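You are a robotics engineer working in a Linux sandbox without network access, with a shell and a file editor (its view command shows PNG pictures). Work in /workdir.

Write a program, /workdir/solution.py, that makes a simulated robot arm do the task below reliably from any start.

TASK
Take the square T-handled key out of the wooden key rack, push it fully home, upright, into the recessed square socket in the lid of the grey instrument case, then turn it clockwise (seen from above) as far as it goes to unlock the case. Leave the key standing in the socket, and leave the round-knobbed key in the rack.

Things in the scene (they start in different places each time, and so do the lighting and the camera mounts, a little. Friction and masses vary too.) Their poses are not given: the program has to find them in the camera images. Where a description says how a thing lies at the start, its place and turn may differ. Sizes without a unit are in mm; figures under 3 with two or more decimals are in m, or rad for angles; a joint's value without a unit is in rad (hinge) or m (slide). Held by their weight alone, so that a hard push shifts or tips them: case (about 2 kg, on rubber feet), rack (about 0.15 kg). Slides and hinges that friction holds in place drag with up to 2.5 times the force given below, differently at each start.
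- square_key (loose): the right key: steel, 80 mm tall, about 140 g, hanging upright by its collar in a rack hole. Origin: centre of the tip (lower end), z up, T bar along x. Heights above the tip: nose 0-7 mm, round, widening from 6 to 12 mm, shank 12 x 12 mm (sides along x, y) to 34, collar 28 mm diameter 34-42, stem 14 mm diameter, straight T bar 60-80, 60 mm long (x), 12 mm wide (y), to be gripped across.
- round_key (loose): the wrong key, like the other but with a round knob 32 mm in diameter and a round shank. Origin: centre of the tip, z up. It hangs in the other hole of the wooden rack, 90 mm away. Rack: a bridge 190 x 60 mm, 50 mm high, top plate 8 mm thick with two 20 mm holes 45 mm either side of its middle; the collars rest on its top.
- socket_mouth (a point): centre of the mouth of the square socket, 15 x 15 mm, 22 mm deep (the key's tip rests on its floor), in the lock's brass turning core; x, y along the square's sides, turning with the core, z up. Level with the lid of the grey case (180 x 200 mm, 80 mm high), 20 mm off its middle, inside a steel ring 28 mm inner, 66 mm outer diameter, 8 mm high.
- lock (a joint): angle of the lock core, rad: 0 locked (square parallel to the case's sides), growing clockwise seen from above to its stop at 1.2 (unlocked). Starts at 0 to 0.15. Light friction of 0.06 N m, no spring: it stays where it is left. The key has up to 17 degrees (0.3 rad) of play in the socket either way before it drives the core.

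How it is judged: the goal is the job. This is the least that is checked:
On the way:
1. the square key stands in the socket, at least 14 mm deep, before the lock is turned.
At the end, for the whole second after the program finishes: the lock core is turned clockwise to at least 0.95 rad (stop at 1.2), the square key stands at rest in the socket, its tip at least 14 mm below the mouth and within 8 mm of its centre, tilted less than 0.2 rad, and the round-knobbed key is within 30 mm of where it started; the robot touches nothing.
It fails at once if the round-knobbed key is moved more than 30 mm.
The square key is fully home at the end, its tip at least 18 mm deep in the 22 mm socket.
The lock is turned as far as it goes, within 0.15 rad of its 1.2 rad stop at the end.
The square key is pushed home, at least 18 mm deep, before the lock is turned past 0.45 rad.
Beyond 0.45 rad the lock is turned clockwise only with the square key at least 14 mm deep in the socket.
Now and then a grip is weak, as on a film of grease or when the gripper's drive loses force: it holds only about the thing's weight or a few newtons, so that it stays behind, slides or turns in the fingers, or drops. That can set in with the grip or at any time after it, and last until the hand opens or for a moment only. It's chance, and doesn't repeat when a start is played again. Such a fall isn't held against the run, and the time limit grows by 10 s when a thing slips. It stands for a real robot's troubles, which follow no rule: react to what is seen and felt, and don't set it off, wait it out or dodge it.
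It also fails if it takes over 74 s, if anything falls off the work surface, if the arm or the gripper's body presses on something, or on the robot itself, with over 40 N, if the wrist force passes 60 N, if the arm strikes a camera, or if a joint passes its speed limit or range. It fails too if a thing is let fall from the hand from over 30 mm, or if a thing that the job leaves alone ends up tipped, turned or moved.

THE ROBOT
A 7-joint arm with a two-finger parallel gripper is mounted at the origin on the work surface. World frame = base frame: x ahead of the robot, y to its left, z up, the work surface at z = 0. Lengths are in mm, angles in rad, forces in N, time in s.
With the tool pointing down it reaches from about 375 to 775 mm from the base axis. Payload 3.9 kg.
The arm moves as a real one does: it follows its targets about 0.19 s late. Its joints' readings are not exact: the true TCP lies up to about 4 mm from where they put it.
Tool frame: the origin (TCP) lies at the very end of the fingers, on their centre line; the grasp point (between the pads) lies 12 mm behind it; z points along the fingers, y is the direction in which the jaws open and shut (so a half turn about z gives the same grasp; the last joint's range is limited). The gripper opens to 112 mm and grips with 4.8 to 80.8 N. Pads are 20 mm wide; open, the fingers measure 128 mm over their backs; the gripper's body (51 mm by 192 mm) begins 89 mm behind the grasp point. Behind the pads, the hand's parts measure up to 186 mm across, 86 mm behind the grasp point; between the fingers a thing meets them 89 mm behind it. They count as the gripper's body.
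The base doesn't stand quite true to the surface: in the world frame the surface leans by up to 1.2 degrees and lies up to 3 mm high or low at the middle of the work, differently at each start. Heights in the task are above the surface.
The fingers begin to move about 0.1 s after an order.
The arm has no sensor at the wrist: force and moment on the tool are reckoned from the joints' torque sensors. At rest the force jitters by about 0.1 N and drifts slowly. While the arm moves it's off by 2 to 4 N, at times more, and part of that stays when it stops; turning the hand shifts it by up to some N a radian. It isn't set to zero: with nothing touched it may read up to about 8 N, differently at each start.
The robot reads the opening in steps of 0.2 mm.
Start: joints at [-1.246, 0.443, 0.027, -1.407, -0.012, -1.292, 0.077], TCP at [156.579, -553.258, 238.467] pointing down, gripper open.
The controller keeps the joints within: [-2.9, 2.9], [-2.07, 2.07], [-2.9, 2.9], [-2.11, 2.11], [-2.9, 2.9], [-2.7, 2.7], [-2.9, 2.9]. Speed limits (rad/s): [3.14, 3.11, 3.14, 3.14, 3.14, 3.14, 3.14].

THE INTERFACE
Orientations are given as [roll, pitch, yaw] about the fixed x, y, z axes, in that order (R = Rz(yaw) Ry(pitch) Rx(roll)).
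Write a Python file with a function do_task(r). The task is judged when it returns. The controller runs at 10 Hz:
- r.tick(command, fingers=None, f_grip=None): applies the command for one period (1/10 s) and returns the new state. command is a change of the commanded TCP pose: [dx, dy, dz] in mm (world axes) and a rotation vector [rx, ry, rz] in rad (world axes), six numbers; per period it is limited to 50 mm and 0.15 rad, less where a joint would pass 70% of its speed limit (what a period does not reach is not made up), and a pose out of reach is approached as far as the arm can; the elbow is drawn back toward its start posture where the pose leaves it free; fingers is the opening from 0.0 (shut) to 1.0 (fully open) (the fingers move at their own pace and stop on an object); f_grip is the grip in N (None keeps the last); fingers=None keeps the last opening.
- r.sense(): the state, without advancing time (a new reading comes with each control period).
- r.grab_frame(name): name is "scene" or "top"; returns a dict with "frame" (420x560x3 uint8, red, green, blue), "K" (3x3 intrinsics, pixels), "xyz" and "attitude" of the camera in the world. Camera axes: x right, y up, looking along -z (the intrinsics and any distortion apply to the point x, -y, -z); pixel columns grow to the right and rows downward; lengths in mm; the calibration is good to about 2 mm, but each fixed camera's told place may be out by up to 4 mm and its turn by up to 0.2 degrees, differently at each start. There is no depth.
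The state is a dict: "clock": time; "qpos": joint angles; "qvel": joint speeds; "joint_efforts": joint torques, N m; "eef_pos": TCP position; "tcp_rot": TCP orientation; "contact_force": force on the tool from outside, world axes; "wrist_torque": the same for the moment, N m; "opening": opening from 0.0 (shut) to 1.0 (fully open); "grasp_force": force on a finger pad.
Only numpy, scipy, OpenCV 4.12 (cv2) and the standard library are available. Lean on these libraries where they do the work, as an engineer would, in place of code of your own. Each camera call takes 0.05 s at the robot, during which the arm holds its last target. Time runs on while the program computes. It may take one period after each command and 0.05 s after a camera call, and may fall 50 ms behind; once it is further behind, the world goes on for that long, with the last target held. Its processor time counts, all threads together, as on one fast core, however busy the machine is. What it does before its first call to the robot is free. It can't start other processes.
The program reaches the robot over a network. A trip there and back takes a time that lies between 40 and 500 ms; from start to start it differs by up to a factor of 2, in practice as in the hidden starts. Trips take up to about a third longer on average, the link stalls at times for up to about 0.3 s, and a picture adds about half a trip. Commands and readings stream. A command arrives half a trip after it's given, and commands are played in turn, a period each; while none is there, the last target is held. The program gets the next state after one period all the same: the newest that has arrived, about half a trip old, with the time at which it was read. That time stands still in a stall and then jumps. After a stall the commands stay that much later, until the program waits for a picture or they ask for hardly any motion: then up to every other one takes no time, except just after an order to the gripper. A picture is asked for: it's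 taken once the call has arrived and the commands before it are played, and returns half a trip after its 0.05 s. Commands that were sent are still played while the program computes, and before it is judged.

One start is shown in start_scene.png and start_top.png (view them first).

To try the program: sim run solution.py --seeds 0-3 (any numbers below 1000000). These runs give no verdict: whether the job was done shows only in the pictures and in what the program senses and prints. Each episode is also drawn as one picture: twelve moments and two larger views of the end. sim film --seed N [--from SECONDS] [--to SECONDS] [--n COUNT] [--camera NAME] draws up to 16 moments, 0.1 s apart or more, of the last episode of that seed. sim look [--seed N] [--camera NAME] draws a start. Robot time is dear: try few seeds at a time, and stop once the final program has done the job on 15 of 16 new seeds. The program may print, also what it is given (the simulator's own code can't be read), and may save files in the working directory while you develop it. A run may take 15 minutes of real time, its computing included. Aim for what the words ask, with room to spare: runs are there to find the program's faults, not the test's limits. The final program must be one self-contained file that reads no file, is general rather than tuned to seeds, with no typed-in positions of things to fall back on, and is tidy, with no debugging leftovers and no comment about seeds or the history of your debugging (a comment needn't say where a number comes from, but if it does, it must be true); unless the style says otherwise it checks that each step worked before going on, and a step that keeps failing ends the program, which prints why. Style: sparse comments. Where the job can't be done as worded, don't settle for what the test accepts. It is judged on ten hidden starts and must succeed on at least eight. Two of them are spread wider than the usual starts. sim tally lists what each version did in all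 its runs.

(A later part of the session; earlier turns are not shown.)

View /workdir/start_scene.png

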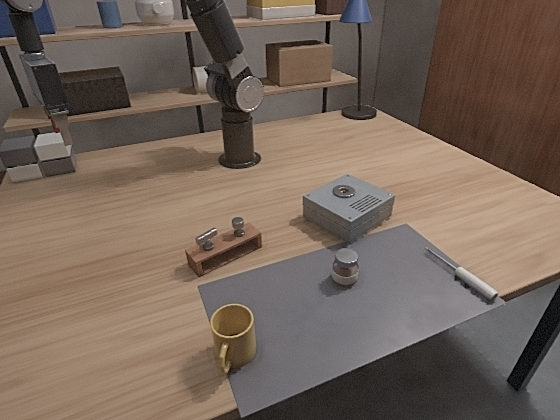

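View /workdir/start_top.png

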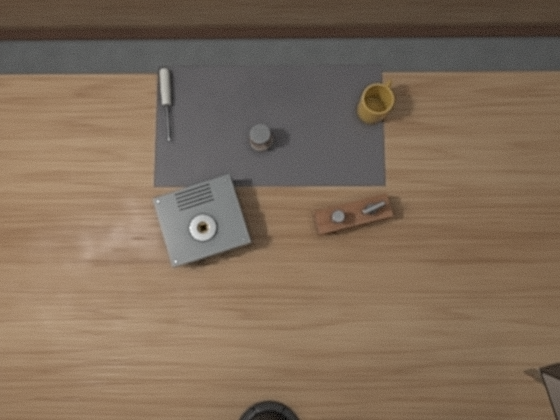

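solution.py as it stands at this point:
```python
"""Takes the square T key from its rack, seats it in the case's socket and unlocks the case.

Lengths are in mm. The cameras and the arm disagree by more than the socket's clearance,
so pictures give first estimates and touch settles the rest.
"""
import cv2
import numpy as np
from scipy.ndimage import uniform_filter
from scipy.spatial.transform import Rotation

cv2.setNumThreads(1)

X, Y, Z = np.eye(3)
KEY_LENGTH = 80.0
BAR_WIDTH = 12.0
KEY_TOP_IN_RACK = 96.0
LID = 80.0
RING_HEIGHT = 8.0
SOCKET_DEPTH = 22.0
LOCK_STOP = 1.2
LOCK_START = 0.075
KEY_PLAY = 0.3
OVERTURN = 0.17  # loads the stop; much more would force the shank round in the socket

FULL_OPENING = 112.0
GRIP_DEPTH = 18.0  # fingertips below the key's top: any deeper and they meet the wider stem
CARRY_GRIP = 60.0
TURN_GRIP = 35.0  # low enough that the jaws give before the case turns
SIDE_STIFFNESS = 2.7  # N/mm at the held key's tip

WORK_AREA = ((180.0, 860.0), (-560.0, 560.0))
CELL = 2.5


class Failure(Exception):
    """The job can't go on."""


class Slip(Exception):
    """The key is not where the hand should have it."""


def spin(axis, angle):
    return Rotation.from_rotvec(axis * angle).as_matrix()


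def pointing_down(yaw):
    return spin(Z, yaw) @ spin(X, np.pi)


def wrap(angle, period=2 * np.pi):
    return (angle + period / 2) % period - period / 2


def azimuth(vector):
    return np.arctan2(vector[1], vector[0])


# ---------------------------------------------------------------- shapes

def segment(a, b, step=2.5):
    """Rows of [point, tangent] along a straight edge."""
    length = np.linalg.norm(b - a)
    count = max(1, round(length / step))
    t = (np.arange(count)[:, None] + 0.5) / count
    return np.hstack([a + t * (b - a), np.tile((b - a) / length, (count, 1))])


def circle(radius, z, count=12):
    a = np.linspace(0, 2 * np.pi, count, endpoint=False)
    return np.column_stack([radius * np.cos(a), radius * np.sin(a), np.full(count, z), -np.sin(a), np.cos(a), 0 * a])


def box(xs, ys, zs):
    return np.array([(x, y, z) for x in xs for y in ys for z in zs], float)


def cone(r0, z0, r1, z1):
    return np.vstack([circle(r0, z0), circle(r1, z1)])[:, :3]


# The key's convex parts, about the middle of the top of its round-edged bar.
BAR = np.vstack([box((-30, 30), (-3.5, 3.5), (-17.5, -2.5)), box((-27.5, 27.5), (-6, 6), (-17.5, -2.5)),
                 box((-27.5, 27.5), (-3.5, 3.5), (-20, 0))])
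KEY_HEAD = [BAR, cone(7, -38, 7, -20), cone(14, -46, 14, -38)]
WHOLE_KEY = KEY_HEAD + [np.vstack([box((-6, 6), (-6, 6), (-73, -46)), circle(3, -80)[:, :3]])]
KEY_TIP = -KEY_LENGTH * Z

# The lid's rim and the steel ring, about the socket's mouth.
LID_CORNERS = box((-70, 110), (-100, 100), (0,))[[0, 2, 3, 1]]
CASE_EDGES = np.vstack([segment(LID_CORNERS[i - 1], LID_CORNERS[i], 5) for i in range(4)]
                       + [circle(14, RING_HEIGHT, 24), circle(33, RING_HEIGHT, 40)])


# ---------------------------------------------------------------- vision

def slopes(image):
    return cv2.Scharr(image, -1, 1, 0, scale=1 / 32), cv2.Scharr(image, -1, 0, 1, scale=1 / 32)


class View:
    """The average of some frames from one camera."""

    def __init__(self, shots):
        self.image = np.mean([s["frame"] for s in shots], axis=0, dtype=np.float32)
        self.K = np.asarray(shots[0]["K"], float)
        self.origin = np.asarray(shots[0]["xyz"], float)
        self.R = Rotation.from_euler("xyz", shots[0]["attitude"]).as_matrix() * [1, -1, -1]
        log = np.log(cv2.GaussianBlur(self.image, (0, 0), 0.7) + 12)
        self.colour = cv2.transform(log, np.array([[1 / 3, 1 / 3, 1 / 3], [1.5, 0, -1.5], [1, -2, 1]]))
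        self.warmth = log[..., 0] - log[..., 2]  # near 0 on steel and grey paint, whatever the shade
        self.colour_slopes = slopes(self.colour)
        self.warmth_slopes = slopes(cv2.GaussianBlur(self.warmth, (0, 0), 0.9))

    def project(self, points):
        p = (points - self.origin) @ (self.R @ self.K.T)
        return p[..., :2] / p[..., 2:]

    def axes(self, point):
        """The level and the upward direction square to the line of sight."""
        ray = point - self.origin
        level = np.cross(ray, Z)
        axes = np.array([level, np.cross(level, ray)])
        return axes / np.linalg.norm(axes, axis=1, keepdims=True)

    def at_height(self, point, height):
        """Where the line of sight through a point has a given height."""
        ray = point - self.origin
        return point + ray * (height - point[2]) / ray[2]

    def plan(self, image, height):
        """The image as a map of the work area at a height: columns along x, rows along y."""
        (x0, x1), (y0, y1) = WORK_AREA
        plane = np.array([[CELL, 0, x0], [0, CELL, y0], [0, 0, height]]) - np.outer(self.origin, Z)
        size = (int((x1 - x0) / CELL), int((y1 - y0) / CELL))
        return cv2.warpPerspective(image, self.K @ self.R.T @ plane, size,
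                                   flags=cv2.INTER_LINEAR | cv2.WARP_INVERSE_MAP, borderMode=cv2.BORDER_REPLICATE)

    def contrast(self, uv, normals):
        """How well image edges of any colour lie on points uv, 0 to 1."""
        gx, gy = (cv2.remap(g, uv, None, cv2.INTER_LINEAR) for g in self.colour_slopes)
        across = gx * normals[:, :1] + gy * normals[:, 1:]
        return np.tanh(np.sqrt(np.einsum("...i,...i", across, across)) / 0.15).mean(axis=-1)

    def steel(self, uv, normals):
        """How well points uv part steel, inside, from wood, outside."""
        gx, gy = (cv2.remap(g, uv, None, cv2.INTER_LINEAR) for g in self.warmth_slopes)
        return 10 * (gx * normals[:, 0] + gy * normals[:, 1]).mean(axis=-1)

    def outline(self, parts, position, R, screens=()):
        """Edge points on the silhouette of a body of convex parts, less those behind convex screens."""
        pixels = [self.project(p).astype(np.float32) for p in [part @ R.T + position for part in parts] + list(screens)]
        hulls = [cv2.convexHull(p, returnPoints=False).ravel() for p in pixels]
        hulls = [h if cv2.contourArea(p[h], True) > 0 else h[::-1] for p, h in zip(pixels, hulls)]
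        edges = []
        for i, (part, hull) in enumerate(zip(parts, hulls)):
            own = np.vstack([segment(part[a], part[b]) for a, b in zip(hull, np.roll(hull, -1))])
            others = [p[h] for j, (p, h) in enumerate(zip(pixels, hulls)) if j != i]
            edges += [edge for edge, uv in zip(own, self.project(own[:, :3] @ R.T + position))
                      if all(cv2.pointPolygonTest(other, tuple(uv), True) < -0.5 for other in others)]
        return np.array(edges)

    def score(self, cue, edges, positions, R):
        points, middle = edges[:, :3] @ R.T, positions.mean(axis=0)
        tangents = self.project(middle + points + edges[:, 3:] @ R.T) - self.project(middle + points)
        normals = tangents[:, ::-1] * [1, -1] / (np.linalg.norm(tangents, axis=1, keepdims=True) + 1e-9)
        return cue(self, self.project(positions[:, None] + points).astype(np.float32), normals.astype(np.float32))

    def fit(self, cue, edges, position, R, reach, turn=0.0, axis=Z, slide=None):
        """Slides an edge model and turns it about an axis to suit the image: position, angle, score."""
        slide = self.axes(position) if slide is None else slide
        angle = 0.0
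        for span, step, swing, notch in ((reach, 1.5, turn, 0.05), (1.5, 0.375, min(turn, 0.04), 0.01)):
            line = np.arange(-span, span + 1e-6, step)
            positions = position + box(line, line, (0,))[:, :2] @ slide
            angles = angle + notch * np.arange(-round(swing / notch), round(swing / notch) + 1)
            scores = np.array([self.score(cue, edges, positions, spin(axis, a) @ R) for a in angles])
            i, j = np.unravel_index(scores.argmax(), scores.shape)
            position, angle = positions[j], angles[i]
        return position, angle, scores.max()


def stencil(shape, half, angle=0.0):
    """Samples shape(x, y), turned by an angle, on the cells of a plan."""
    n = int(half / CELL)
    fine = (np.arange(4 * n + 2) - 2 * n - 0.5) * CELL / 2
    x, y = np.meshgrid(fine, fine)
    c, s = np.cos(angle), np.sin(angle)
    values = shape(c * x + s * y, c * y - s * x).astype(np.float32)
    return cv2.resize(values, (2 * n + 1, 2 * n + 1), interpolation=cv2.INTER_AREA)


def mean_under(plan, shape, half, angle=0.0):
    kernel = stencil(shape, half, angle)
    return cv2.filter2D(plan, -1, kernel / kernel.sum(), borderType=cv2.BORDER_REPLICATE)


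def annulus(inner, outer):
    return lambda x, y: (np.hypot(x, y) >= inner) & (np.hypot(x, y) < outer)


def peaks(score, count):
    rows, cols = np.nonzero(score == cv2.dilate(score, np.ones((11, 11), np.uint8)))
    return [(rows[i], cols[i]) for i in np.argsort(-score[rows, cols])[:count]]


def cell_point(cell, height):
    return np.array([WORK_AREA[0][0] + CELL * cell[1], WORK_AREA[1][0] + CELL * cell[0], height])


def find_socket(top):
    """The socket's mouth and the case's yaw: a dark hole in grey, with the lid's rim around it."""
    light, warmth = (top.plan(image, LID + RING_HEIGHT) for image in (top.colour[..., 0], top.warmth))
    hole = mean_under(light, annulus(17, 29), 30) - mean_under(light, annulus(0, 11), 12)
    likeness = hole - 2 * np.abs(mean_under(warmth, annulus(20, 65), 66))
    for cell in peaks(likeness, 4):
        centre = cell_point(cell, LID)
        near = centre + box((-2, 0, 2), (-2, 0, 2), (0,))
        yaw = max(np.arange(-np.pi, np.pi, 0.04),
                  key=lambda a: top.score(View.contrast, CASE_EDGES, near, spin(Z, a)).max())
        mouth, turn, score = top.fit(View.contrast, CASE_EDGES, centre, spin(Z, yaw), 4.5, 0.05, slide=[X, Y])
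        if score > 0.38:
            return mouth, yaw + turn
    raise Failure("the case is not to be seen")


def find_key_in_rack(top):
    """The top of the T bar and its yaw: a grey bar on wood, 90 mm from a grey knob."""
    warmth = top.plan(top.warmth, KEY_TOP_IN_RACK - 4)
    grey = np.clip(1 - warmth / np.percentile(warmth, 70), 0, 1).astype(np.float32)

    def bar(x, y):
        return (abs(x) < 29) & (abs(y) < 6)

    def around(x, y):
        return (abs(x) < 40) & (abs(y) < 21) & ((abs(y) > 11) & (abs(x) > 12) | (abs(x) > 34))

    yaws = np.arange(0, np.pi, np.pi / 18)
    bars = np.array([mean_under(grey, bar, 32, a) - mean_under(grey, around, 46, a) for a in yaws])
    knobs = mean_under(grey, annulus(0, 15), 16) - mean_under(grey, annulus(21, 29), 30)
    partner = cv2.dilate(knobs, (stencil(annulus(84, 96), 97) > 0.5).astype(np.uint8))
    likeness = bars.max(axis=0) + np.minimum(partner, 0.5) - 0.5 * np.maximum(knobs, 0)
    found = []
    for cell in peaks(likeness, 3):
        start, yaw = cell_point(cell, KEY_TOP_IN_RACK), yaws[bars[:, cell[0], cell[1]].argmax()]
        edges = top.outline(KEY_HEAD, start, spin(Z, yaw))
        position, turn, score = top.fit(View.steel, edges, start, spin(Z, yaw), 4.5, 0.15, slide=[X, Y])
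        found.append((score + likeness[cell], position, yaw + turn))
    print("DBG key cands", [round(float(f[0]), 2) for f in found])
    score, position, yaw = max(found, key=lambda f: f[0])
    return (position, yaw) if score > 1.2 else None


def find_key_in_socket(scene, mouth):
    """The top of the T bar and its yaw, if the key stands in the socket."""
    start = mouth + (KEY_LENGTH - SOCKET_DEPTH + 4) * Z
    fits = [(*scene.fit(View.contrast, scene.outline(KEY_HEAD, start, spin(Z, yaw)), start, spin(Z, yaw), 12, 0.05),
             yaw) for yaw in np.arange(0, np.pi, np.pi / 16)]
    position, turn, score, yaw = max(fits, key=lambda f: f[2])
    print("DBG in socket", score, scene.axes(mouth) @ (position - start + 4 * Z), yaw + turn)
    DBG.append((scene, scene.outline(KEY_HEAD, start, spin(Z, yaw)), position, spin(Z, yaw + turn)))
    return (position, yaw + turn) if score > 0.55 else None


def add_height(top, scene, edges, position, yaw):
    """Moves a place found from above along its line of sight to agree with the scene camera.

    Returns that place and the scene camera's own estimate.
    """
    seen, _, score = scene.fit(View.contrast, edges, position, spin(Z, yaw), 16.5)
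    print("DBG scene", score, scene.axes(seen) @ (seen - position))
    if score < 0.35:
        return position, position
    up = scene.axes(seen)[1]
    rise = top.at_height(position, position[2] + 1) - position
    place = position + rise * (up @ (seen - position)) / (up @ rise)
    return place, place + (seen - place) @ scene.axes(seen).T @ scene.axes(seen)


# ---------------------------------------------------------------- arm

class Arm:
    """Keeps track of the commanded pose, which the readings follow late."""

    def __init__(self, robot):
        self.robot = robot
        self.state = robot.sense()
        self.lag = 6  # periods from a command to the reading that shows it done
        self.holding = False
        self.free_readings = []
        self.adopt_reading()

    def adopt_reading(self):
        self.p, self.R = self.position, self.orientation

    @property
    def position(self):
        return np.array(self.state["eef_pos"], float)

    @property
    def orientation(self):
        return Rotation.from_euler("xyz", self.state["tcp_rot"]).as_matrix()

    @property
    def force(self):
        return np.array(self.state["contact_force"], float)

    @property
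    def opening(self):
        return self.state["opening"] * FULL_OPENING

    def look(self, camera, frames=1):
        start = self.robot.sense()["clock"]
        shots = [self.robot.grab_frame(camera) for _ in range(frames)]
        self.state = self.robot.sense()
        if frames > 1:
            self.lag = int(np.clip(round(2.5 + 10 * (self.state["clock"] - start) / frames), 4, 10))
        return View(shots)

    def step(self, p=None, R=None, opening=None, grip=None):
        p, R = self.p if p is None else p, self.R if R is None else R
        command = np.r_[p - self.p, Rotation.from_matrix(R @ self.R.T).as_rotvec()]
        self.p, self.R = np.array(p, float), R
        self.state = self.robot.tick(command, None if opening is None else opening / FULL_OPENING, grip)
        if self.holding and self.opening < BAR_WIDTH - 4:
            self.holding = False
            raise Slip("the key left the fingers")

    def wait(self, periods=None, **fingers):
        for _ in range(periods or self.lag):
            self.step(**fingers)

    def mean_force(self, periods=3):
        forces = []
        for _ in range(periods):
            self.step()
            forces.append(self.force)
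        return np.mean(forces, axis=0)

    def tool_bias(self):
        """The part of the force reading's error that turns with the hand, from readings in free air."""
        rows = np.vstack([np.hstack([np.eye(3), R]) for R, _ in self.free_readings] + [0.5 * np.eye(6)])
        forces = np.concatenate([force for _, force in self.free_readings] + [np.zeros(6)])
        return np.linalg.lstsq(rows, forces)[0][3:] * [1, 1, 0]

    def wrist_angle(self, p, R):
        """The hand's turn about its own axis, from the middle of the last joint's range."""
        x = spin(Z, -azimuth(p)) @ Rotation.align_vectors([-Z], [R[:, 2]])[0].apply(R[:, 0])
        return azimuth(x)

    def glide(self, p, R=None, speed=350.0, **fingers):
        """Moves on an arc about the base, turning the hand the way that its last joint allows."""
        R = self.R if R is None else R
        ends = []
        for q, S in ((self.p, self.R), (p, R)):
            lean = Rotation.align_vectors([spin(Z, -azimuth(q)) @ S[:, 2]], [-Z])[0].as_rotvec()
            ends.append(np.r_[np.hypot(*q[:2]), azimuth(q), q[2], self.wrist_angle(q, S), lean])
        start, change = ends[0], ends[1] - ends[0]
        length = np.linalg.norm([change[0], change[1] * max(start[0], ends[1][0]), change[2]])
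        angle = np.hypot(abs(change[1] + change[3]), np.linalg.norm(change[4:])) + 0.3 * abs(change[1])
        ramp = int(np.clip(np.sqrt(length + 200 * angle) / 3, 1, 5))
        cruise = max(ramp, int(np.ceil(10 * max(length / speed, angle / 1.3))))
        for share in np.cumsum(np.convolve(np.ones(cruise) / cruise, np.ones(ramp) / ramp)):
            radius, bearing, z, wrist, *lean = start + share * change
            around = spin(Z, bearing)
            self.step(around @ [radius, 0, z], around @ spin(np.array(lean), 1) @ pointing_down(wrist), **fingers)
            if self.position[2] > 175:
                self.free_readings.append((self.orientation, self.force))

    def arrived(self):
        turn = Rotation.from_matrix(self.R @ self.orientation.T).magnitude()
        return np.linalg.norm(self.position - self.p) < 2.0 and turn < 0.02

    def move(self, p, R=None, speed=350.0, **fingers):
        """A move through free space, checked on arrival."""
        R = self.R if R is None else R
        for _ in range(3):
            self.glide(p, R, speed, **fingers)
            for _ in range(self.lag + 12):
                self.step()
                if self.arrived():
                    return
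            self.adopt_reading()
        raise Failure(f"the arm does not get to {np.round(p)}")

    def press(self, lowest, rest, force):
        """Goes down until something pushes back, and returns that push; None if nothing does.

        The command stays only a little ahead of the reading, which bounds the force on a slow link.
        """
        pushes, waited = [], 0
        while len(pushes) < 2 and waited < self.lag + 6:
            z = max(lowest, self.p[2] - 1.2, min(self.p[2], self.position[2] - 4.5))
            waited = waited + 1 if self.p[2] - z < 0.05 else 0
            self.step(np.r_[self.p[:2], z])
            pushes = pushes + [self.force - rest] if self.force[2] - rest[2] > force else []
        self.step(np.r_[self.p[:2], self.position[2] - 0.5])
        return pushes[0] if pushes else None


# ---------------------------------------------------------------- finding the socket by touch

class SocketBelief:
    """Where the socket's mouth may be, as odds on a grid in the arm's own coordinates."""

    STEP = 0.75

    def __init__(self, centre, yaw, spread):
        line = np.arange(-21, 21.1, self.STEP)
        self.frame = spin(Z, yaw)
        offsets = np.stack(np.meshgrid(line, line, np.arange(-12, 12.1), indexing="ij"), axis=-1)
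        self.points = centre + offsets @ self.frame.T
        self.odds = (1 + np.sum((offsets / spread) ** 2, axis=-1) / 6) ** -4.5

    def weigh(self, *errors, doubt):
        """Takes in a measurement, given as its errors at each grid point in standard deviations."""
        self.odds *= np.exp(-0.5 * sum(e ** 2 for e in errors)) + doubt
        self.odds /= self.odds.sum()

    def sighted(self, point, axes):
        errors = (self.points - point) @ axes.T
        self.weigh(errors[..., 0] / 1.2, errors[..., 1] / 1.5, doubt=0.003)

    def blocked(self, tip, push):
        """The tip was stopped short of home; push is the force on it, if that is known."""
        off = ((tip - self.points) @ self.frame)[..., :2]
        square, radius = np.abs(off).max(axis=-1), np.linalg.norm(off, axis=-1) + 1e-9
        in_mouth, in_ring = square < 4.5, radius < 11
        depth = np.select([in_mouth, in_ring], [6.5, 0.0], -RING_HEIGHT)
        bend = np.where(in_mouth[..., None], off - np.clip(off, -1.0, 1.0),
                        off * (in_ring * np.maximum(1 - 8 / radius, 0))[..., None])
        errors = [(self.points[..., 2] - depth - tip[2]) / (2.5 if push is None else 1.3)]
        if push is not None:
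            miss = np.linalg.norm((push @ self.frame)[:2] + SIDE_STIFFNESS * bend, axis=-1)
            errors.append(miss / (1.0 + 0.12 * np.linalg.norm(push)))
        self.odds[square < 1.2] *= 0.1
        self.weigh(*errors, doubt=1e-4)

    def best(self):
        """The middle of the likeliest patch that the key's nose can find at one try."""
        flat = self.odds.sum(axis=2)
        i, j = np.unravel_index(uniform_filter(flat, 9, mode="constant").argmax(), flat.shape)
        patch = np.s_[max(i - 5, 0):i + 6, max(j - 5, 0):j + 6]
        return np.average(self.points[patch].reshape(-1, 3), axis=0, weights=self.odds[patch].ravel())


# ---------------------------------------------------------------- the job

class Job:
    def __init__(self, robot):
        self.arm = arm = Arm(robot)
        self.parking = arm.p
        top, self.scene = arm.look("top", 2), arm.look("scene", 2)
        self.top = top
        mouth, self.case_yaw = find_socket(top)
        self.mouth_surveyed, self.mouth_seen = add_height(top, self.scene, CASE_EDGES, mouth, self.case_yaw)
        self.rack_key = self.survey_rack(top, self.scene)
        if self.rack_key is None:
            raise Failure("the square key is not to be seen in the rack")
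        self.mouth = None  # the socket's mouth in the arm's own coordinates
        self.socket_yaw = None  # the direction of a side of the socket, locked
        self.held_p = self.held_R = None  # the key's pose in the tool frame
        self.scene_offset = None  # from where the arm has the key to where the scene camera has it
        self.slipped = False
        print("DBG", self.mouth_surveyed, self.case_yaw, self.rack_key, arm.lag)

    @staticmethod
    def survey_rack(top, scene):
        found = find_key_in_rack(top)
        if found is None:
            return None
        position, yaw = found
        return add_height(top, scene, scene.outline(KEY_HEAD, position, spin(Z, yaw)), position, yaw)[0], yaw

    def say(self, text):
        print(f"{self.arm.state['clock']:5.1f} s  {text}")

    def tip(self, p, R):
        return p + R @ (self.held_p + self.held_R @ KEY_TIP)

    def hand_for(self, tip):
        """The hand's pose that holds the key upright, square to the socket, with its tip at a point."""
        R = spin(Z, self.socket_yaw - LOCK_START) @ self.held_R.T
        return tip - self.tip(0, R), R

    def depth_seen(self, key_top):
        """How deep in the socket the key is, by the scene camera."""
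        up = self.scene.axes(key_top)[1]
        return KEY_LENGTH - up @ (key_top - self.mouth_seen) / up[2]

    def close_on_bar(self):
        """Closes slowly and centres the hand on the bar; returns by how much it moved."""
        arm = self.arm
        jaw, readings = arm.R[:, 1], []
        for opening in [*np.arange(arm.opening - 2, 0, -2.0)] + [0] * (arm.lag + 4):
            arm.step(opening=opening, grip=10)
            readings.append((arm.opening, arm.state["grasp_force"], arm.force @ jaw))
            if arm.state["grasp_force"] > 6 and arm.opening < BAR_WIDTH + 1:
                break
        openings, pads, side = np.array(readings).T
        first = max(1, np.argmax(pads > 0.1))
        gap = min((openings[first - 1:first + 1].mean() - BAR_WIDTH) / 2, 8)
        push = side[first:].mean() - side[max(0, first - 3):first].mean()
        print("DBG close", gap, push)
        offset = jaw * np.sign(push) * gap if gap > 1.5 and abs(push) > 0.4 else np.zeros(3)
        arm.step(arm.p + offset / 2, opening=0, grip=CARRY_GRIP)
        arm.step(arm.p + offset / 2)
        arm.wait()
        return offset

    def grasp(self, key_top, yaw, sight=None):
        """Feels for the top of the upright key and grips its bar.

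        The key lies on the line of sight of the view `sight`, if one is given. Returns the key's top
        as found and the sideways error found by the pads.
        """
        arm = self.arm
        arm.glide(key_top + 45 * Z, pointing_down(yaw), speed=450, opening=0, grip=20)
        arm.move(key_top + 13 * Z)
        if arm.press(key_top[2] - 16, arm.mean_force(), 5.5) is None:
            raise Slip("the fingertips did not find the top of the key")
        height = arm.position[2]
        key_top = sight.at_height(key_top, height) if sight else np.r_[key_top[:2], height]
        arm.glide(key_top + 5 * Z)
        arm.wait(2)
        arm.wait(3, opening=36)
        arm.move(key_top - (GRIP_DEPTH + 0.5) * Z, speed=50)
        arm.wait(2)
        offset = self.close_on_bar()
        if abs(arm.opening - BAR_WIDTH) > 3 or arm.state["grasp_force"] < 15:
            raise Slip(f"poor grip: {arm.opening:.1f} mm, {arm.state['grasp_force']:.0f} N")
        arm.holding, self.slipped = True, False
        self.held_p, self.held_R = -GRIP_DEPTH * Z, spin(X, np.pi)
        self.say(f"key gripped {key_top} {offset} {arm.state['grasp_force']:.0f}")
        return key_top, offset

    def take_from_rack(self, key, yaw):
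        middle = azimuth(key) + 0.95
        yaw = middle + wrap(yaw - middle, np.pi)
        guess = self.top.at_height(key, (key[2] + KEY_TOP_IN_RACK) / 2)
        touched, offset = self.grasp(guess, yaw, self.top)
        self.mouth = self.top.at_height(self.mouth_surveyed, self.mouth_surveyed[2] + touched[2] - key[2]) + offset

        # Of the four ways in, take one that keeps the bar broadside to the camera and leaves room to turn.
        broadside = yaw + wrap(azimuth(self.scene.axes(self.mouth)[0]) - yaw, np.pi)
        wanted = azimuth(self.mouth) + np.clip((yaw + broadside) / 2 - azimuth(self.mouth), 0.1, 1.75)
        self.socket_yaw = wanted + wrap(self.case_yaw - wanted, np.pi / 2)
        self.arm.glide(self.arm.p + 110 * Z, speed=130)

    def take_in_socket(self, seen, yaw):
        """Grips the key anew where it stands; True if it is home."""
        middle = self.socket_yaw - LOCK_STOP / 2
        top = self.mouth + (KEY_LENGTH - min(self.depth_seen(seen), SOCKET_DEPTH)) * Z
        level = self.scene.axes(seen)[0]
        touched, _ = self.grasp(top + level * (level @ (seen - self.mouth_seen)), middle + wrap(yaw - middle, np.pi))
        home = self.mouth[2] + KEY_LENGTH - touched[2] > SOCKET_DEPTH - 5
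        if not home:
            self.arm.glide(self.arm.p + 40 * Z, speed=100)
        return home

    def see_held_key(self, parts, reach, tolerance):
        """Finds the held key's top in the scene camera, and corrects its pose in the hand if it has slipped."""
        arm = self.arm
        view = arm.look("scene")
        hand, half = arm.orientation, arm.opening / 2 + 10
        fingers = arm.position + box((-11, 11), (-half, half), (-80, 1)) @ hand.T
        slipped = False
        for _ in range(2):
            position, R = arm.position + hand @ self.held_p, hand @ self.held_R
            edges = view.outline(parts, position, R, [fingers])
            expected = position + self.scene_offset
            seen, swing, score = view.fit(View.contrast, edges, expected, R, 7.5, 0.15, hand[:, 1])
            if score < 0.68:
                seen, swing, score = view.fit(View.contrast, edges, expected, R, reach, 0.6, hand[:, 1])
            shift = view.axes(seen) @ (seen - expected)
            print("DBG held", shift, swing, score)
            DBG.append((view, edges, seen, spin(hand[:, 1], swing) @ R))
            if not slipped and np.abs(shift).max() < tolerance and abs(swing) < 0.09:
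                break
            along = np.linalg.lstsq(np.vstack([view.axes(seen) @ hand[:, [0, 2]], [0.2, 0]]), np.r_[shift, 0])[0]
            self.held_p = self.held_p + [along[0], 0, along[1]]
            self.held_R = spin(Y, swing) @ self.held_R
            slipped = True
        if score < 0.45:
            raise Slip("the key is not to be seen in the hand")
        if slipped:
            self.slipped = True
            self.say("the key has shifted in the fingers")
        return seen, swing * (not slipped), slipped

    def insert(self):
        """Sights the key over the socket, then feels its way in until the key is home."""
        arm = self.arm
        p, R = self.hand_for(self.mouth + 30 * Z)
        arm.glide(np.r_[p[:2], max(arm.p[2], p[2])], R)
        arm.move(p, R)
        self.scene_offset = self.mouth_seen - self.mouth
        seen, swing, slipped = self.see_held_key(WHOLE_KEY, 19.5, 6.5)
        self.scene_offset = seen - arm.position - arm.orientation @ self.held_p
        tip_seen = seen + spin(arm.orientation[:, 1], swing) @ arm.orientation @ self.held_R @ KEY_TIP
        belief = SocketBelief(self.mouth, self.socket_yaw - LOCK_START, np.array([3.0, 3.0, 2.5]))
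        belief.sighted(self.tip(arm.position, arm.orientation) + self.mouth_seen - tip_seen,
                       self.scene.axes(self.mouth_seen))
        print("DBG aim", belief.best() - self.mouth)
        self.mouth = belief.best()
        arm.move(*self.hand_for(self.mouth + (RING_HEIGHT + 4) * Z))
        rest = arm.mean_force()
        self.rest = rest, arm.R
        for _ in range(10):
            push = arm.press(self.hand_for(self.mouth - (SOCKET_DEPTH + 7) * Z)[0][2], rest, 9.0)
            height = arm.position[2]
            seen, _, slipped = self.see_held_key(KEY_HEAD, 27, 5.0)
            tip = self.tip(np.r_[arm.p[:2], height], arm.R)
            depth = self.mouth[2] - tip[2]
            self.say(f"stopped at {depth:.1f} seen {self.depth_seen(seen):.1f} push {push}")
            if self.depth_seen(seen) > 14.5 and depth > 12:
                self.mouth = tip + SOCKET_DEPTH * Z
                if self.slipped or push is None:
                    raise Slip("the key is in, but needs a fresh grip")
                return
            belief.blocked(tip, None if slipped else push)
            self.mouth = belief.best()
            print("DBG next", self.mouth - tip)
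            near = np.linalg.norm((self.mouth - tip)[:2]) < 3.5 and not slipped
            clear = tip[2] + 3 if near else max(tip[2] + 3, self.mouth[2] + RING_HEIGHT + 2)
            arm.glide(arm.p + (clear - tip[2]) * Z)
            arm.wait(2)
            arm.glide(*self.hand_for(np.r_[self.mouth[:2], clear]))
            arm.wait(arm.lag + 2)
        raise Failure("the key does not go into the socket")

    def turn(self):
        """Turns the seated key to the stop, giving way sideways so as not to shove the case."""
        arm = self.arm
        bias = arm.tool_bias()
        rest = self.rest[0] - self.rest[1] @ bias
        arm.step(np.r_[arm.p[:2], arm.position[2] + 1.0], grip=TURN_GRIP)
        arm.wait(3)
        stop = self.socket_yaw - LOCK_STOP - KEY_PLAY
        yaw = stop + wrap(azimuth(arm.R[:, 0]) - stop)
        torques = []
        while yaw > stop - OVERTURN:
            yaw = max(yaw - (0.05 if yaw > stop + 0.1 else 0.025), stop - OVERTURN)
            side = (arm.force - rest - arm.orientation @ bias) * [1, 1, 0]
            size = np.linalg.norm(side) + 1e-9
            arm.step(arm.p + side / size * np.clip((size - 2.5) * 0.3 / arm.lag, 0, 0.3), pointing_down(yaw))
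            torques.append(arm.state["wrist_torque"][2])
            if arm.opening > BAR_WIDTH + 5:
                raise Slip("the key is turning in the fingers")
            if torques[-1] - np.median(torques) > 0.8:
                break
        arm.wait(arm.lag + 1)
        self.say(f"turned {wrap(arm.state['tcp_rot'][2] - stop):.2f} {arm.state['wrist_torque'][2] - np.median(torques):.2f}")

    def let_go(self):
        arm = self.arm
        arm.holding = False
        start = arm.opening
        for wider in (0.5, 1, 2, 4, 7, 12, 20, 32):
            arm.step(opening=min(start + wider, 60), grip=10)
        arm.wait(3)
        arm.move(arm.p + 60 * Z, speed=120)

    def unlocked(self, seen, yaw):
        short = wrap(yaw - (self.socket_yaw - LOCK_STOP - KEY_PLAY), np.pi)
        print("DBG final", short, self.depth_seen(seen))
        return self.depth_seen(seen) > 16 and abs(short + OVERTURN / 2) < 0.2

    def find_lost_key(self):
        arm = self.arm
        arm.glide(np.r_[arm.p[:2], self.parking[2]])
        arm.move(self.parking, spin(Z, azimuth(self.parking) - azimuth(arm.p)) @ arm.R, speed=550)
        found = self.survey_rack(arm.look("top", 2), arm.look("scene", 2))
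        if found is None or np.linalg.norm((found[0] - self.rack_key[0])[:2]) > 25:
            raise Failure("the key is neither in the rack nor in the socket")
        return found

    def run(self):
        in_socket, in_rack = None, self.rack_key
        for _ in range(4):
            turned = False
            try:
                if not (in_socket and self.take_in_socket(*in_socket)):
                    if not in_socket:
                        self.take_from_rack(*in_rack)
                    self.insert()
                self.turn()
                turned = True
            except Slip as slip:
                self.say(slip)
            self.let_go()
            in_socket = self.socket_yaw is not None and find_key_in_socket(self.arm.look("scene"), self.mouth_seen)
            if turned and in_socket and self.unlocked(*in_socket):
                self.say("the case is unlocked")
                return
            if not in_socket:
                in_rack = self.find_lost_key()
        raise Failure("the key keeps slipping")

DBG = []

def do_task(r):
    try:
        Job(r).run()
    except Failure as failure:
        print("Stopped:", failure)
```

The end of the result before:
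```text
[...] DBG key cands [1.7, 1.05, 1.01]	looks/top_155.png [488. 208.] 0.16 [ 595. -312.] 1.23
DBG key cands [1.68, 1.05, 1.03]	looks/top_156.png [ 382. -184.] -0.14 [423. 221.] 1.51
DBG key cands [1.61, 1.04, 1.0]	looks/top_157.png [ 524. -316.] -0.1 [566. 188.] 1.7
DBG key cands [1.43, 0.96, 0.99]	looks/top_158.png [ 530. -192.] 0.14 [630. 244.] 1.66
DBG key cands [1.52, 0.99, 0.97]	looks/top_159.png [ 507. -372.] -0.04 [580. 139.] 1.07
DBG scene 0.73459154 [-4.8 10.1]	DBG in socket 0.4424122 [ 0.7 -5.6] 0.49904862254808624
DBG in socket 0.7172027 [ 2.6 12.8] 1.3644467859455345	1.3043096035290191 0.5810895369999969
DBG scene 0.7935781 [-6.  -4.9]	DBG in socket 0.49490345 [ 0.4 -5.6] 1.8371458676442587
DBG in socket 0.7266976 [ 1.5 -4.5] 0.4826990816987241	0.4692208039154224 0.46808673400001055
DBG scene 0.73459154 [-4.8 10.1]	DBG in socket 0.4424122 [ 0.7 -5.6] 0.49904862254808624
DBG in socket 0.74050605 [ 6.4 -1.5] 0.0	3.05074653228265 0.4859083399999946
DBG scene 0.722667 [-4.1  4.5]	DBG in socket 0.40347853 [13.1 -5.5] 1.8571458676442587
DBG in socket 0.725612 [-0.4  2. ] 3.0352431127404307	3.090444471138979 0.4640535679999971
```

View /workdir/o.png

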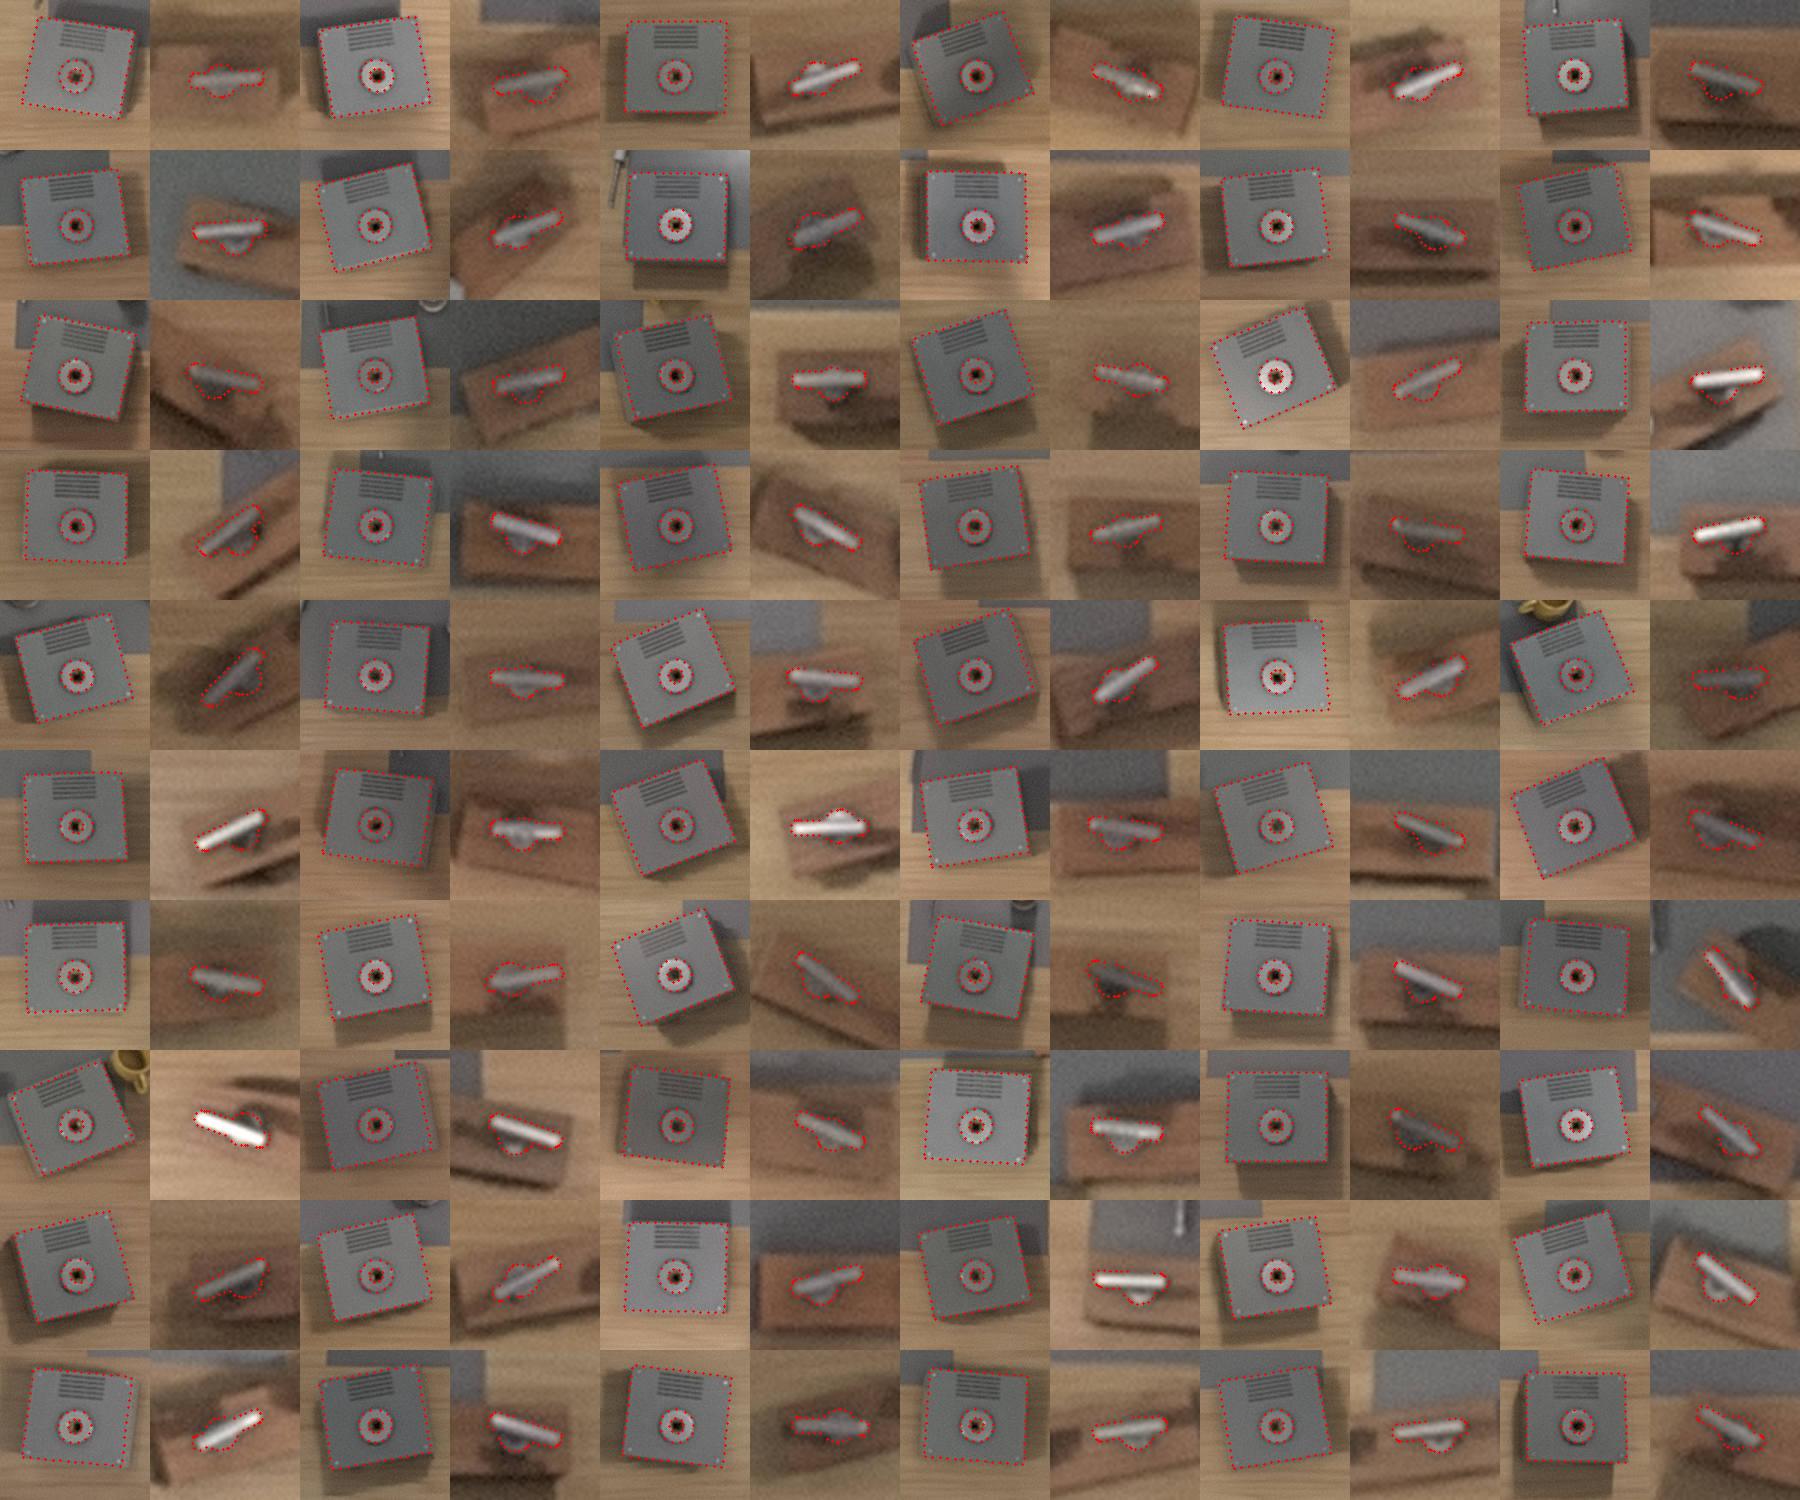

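```bash
cd /workdir; python3 - <<'E'
s=open('solution.py').read()
s=s.replace("for cell in peaks(likeness, 3):\n        start","for cell in peaks(likeness, 5):\n        start").replace("if score > 0.55 else None","if score > 0.57 else None")
s=s.replace('''            DBG.append((view, edges, seen, spin(hand[:, 1], swing) @ R))
''','''            DBG.append((view, edges, seen, spin(hand[:, 1], swing) @ R))
            if score < 0.5:
                if arm.state["grasp_force"] < 2:
                    raise Slip("the key is not in the hand")
                seen, swing = expected, 0.0
                break
''').replace('''        if score < 0.45:
            raise Slip("the key is not to be seen in the hand")
''','')
open('solution.py','w').write(s)
E
cat > go.sh <<'E'
cat solution.py $2 logw.py > t.py; sim run t.py --seeds $1 > out.txt; grep -v -e 'DBG scene' -e 'key cands' out.txt
python3 - <<'P'
import re,cv2,numpy as np,os
ims=[cv2.imread(n+'.png') for n in re.findall(r'(/workdir/data/run_\d+)\.pkl',open('out.txt').read()) if os.path.exists(n+'.png')]
w=max(i.shape[1] for i in ims); im=np.vstack([np.pad(i,((0,0),(0,w-i.shape[1]),(0,0))) for i in ims])
cv2.imwrite('o.png',cv2.resize(im,None,fx=.7,fy=.7,interpolation=cv2.INTER_AREA))
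P
E
bash go.sh 3-6
```

View /workdir/o.png

```text
seed 3: ran (29.43 s, 1.62 s of it while the program computed)
  peaks (forces smoothed over 0.04 s; joint_speed as a share of its limit): {'wrist_N': 29.99, 'joint_speed': 0.22}
  printed:
    DBG [ 541.73 -329.28   74.9 ] 0.1484073464102098 (array([534.05,  85.42,  95.57]), np.float64(1.3762634015954636)) 4
    DBG close 2.701980374665478 -0.5773550373886065
     11.8 s  key gripped [534.11  85.48  95.06] [-2.65  0.52 -0.  ] 60
    DBG held [-0.75  1.13] 0.02 0.8315561
    DBG aim [ 0.68 -0.74 -0.61]
    DBG held [0.   0.37] 0.020000000000000004 0.73221916
     20.9 s  stopped at 19.2 seen 19.7 push [ 3.29  2.59 11.4 ]
     25.5 s  turned -0.17 0.12
    DBG in socket 0.7055911 [0.37 1.71] 0.09
    DBG final -0.1292036732051065 19.803102531371735
     27.8 s  the case is unlocked
    /workdir/data/run_7754250600.pkl 28.0917
seed 4: ran (38.93 s, 2.48 s of it while the program computed)
  peaks (forces smoothed over 0.04 s; joint_speed as a share of its limit): {'wrist_N': 20.76, 'joint_speed': 0.22}
  printed:
    DBG [557.26 139.2   85.19] -0.15159265358979046 (array([ 654.93, -218.75,  100.03]), np.float64(1.5007963267948965)) 5
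    DBG close 5.484246208742194 2.2333359034157754
     12.7 s  key gripped [ 654.9  -218.72  100.17] [ 5.47 -0.38  0.  ] 60
    DBG held [1.5  0.75] 0.02 0.8455481
    DBG aim [-1.05 -2.33 -0.64]
    DBG held [ 0.75 -0.37] 0.0 0.68758374
     20.7 s  stopped at 8.6 seen 9.3 push [-6.89  1.5  11.07]
    DBG next [-2.78  1.19  6.87]
    DBG held [0.75 0.  ] 0.0 0.7032301
     22.5 s  stopped at 6.9 seen 8.4 push [-2.29  0.37 11.66]
    DBG next [0.13 0.31 6.76]
    DBG held [ 0.38 -0.37] 0.01 0.67495555
     24.2 s  stopped at 7.4 seen 9.0 push [-2.45  0.34 17.92]
    DBG next [-0.16 -0.67  7.15]
    DBG held [ 0.38 -0.37] 0.01 0.68957514
     26.1 s  stopped at 7.2 seen 9.1 push [-3.5   0.83 17.58]
    DBG next [-0.21  0.03  7.01]
    DBG held [ 0.38 -0.37] 0.01 0.70080584
     27.8 s  stopped at 7.0 seen 9.1 push [-3.42  1.43 19.  ]
    DBG next [-0.06  0.03  6.93]
    DBG held [ 0.75 -0.37] 0.0 0.6872423
     29.5 s  stopped at 7.0 seen 9.1 push [-3.19  0.53 19.78]
    DBG next [-0.06 -0.15  6.9 ]
    DBG held [ 0.75 -0.37] 0.0 0.6873107
     31.1 s  stopped at 6.8 seen 9.1 push [-3.38  0.7  19.47]
    DBG next [-0.06 -0.18  6.8 ]
    DBG held [ 0.38 -0.37] 0.01 0.70063704
     32.7 s  stopped at 6.8 seen 9.2 push [-3.74  1.2  19.31]
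    DBG next [0.15 1.29 6.75]
    DBG held [ 0.38 -0.37] 0.01 0.6581853
     34.5 s  stopped at 6.8 seen 9.0 push [-2.02 -1.12 19.13]
    DBG next [-0.31 -0.92  6.76]
    DBG held [ 0.38 -0.37] 0.01 0.6729162
     36.2 s  stopped at 6.7 seen 9.0 push [-2.82 -1.19 19.06]
    DBG next [-0.12 -0.42  6.83]
    Stopped: the key does not go into the socket
    /workdir/data/run_7770081369.pkl 37.4917
seed 5: ran (45.21 s, 1.97 s of it while the program computed)
  peaks (forces smoothed over 0.04 s; joint_speed as a share of its limit): {'wrist_N': 29.55, 'joint_speed': 0.23}
  printed:
    DBG [ 399.56 -211.65   74.81] -0.03159265358979035 (array([518.12, 265.72,  93.33]), np.float64(1.2217304763960306)) 5
    DBG close 0.2748974130240853 -0.30125730186030264
     12.0 s  key gripped [517.35 263.45 101.74] [0. 0. 0.] 60
    DBG held [2.24 8.63] 0.0 0.8629151
    DBG held [0.   0.37] 0.0 0.8514867
     16.6 s  the key has shifted in the fingers
    DBG aim [ 0.01 -0.   -0.01]
    DBG held [-1.5  -1.12] 0.02 0.79884404
     20.5 s  stopped at 4.2 seen 7.7 push [ 3.09 -1.51 10.48]
    DBG next [ 1.82 -0.47  5.73]
    DBG held [-1.5  -0.37] 0.04 0.83449376
     24.6 s  stopped at 19.7 seen 20.1 push [-1.85 -1.61 11.75]
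     24.6 s  the key is in, but needs a fresh grip
    DBG in socket 0.79965204 [-1.5   1.94] 1.5107963267948965
    DBG close 0.5708831400535228 -1.5398078490046299
     36.2 s  key gripped [ 401.21 -212.35  135.3 ] [0. 0. 0.] 60
     41.0 s  turned -0.17 -0.24
    DBG in socket 0.84350294 [-0.75  3.43] 3.0352431127404307
    DBG final -0.14555321405446886 17.999676936871182
     43.7 s  the case is unlocked
    /workdir/data/run_7771916919.pkl 43.8417
seed 6: ran (32.04 s, 2.37 s of it while the program computed)
  peaks (forces smoothed over 0.04 s; joint_speed as a share of its limit): {'wrist_N': 31.67, 'joint_speed': 0.16}
  printed:
    DBG [622.19 155.67  80.45] 0.028407346410209693 (array([603.14, -83.97,  96.85]), np.float64(1.1317304763960305)) 6
    DBG close 0.8076717216770737 -0.3029574513480986
     12.8 s  key gripped [602.86 -83.91  99.09] [0. 0. 0.] 60
    DBG held [-0.37  1.5 ] 0.01 0.78476524
    DBG aim [ 0.57 -0.73 -0.92]
    DBG held [-0.   -3.75] 0.01 0.6876842
     23.0 s  stopped at 20.0 seen 24.7 push [ 2.36 -0.75  9.68]
     27.9 s  turned -0.16 0.20
    DBG in socket 0.6034462 [ 0.37 -2.99] -0.04
    DBG final -0.1392036732051063 25.340132021131986
     30.3 s  the case is unlocked
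    /workdir/data/run_7753265003.pkl 30.625
seed 3 drawn, picture: /workdir/pics/film_10_3.png
seed 4 drawn, picture: /workdir/pics/film_10_4.png
seed 5 drawn, picture: /workdir/pics/film_10_5.png
seed 6 drawn, picture: /workdir/pics/film_10_6.png
4 run
```

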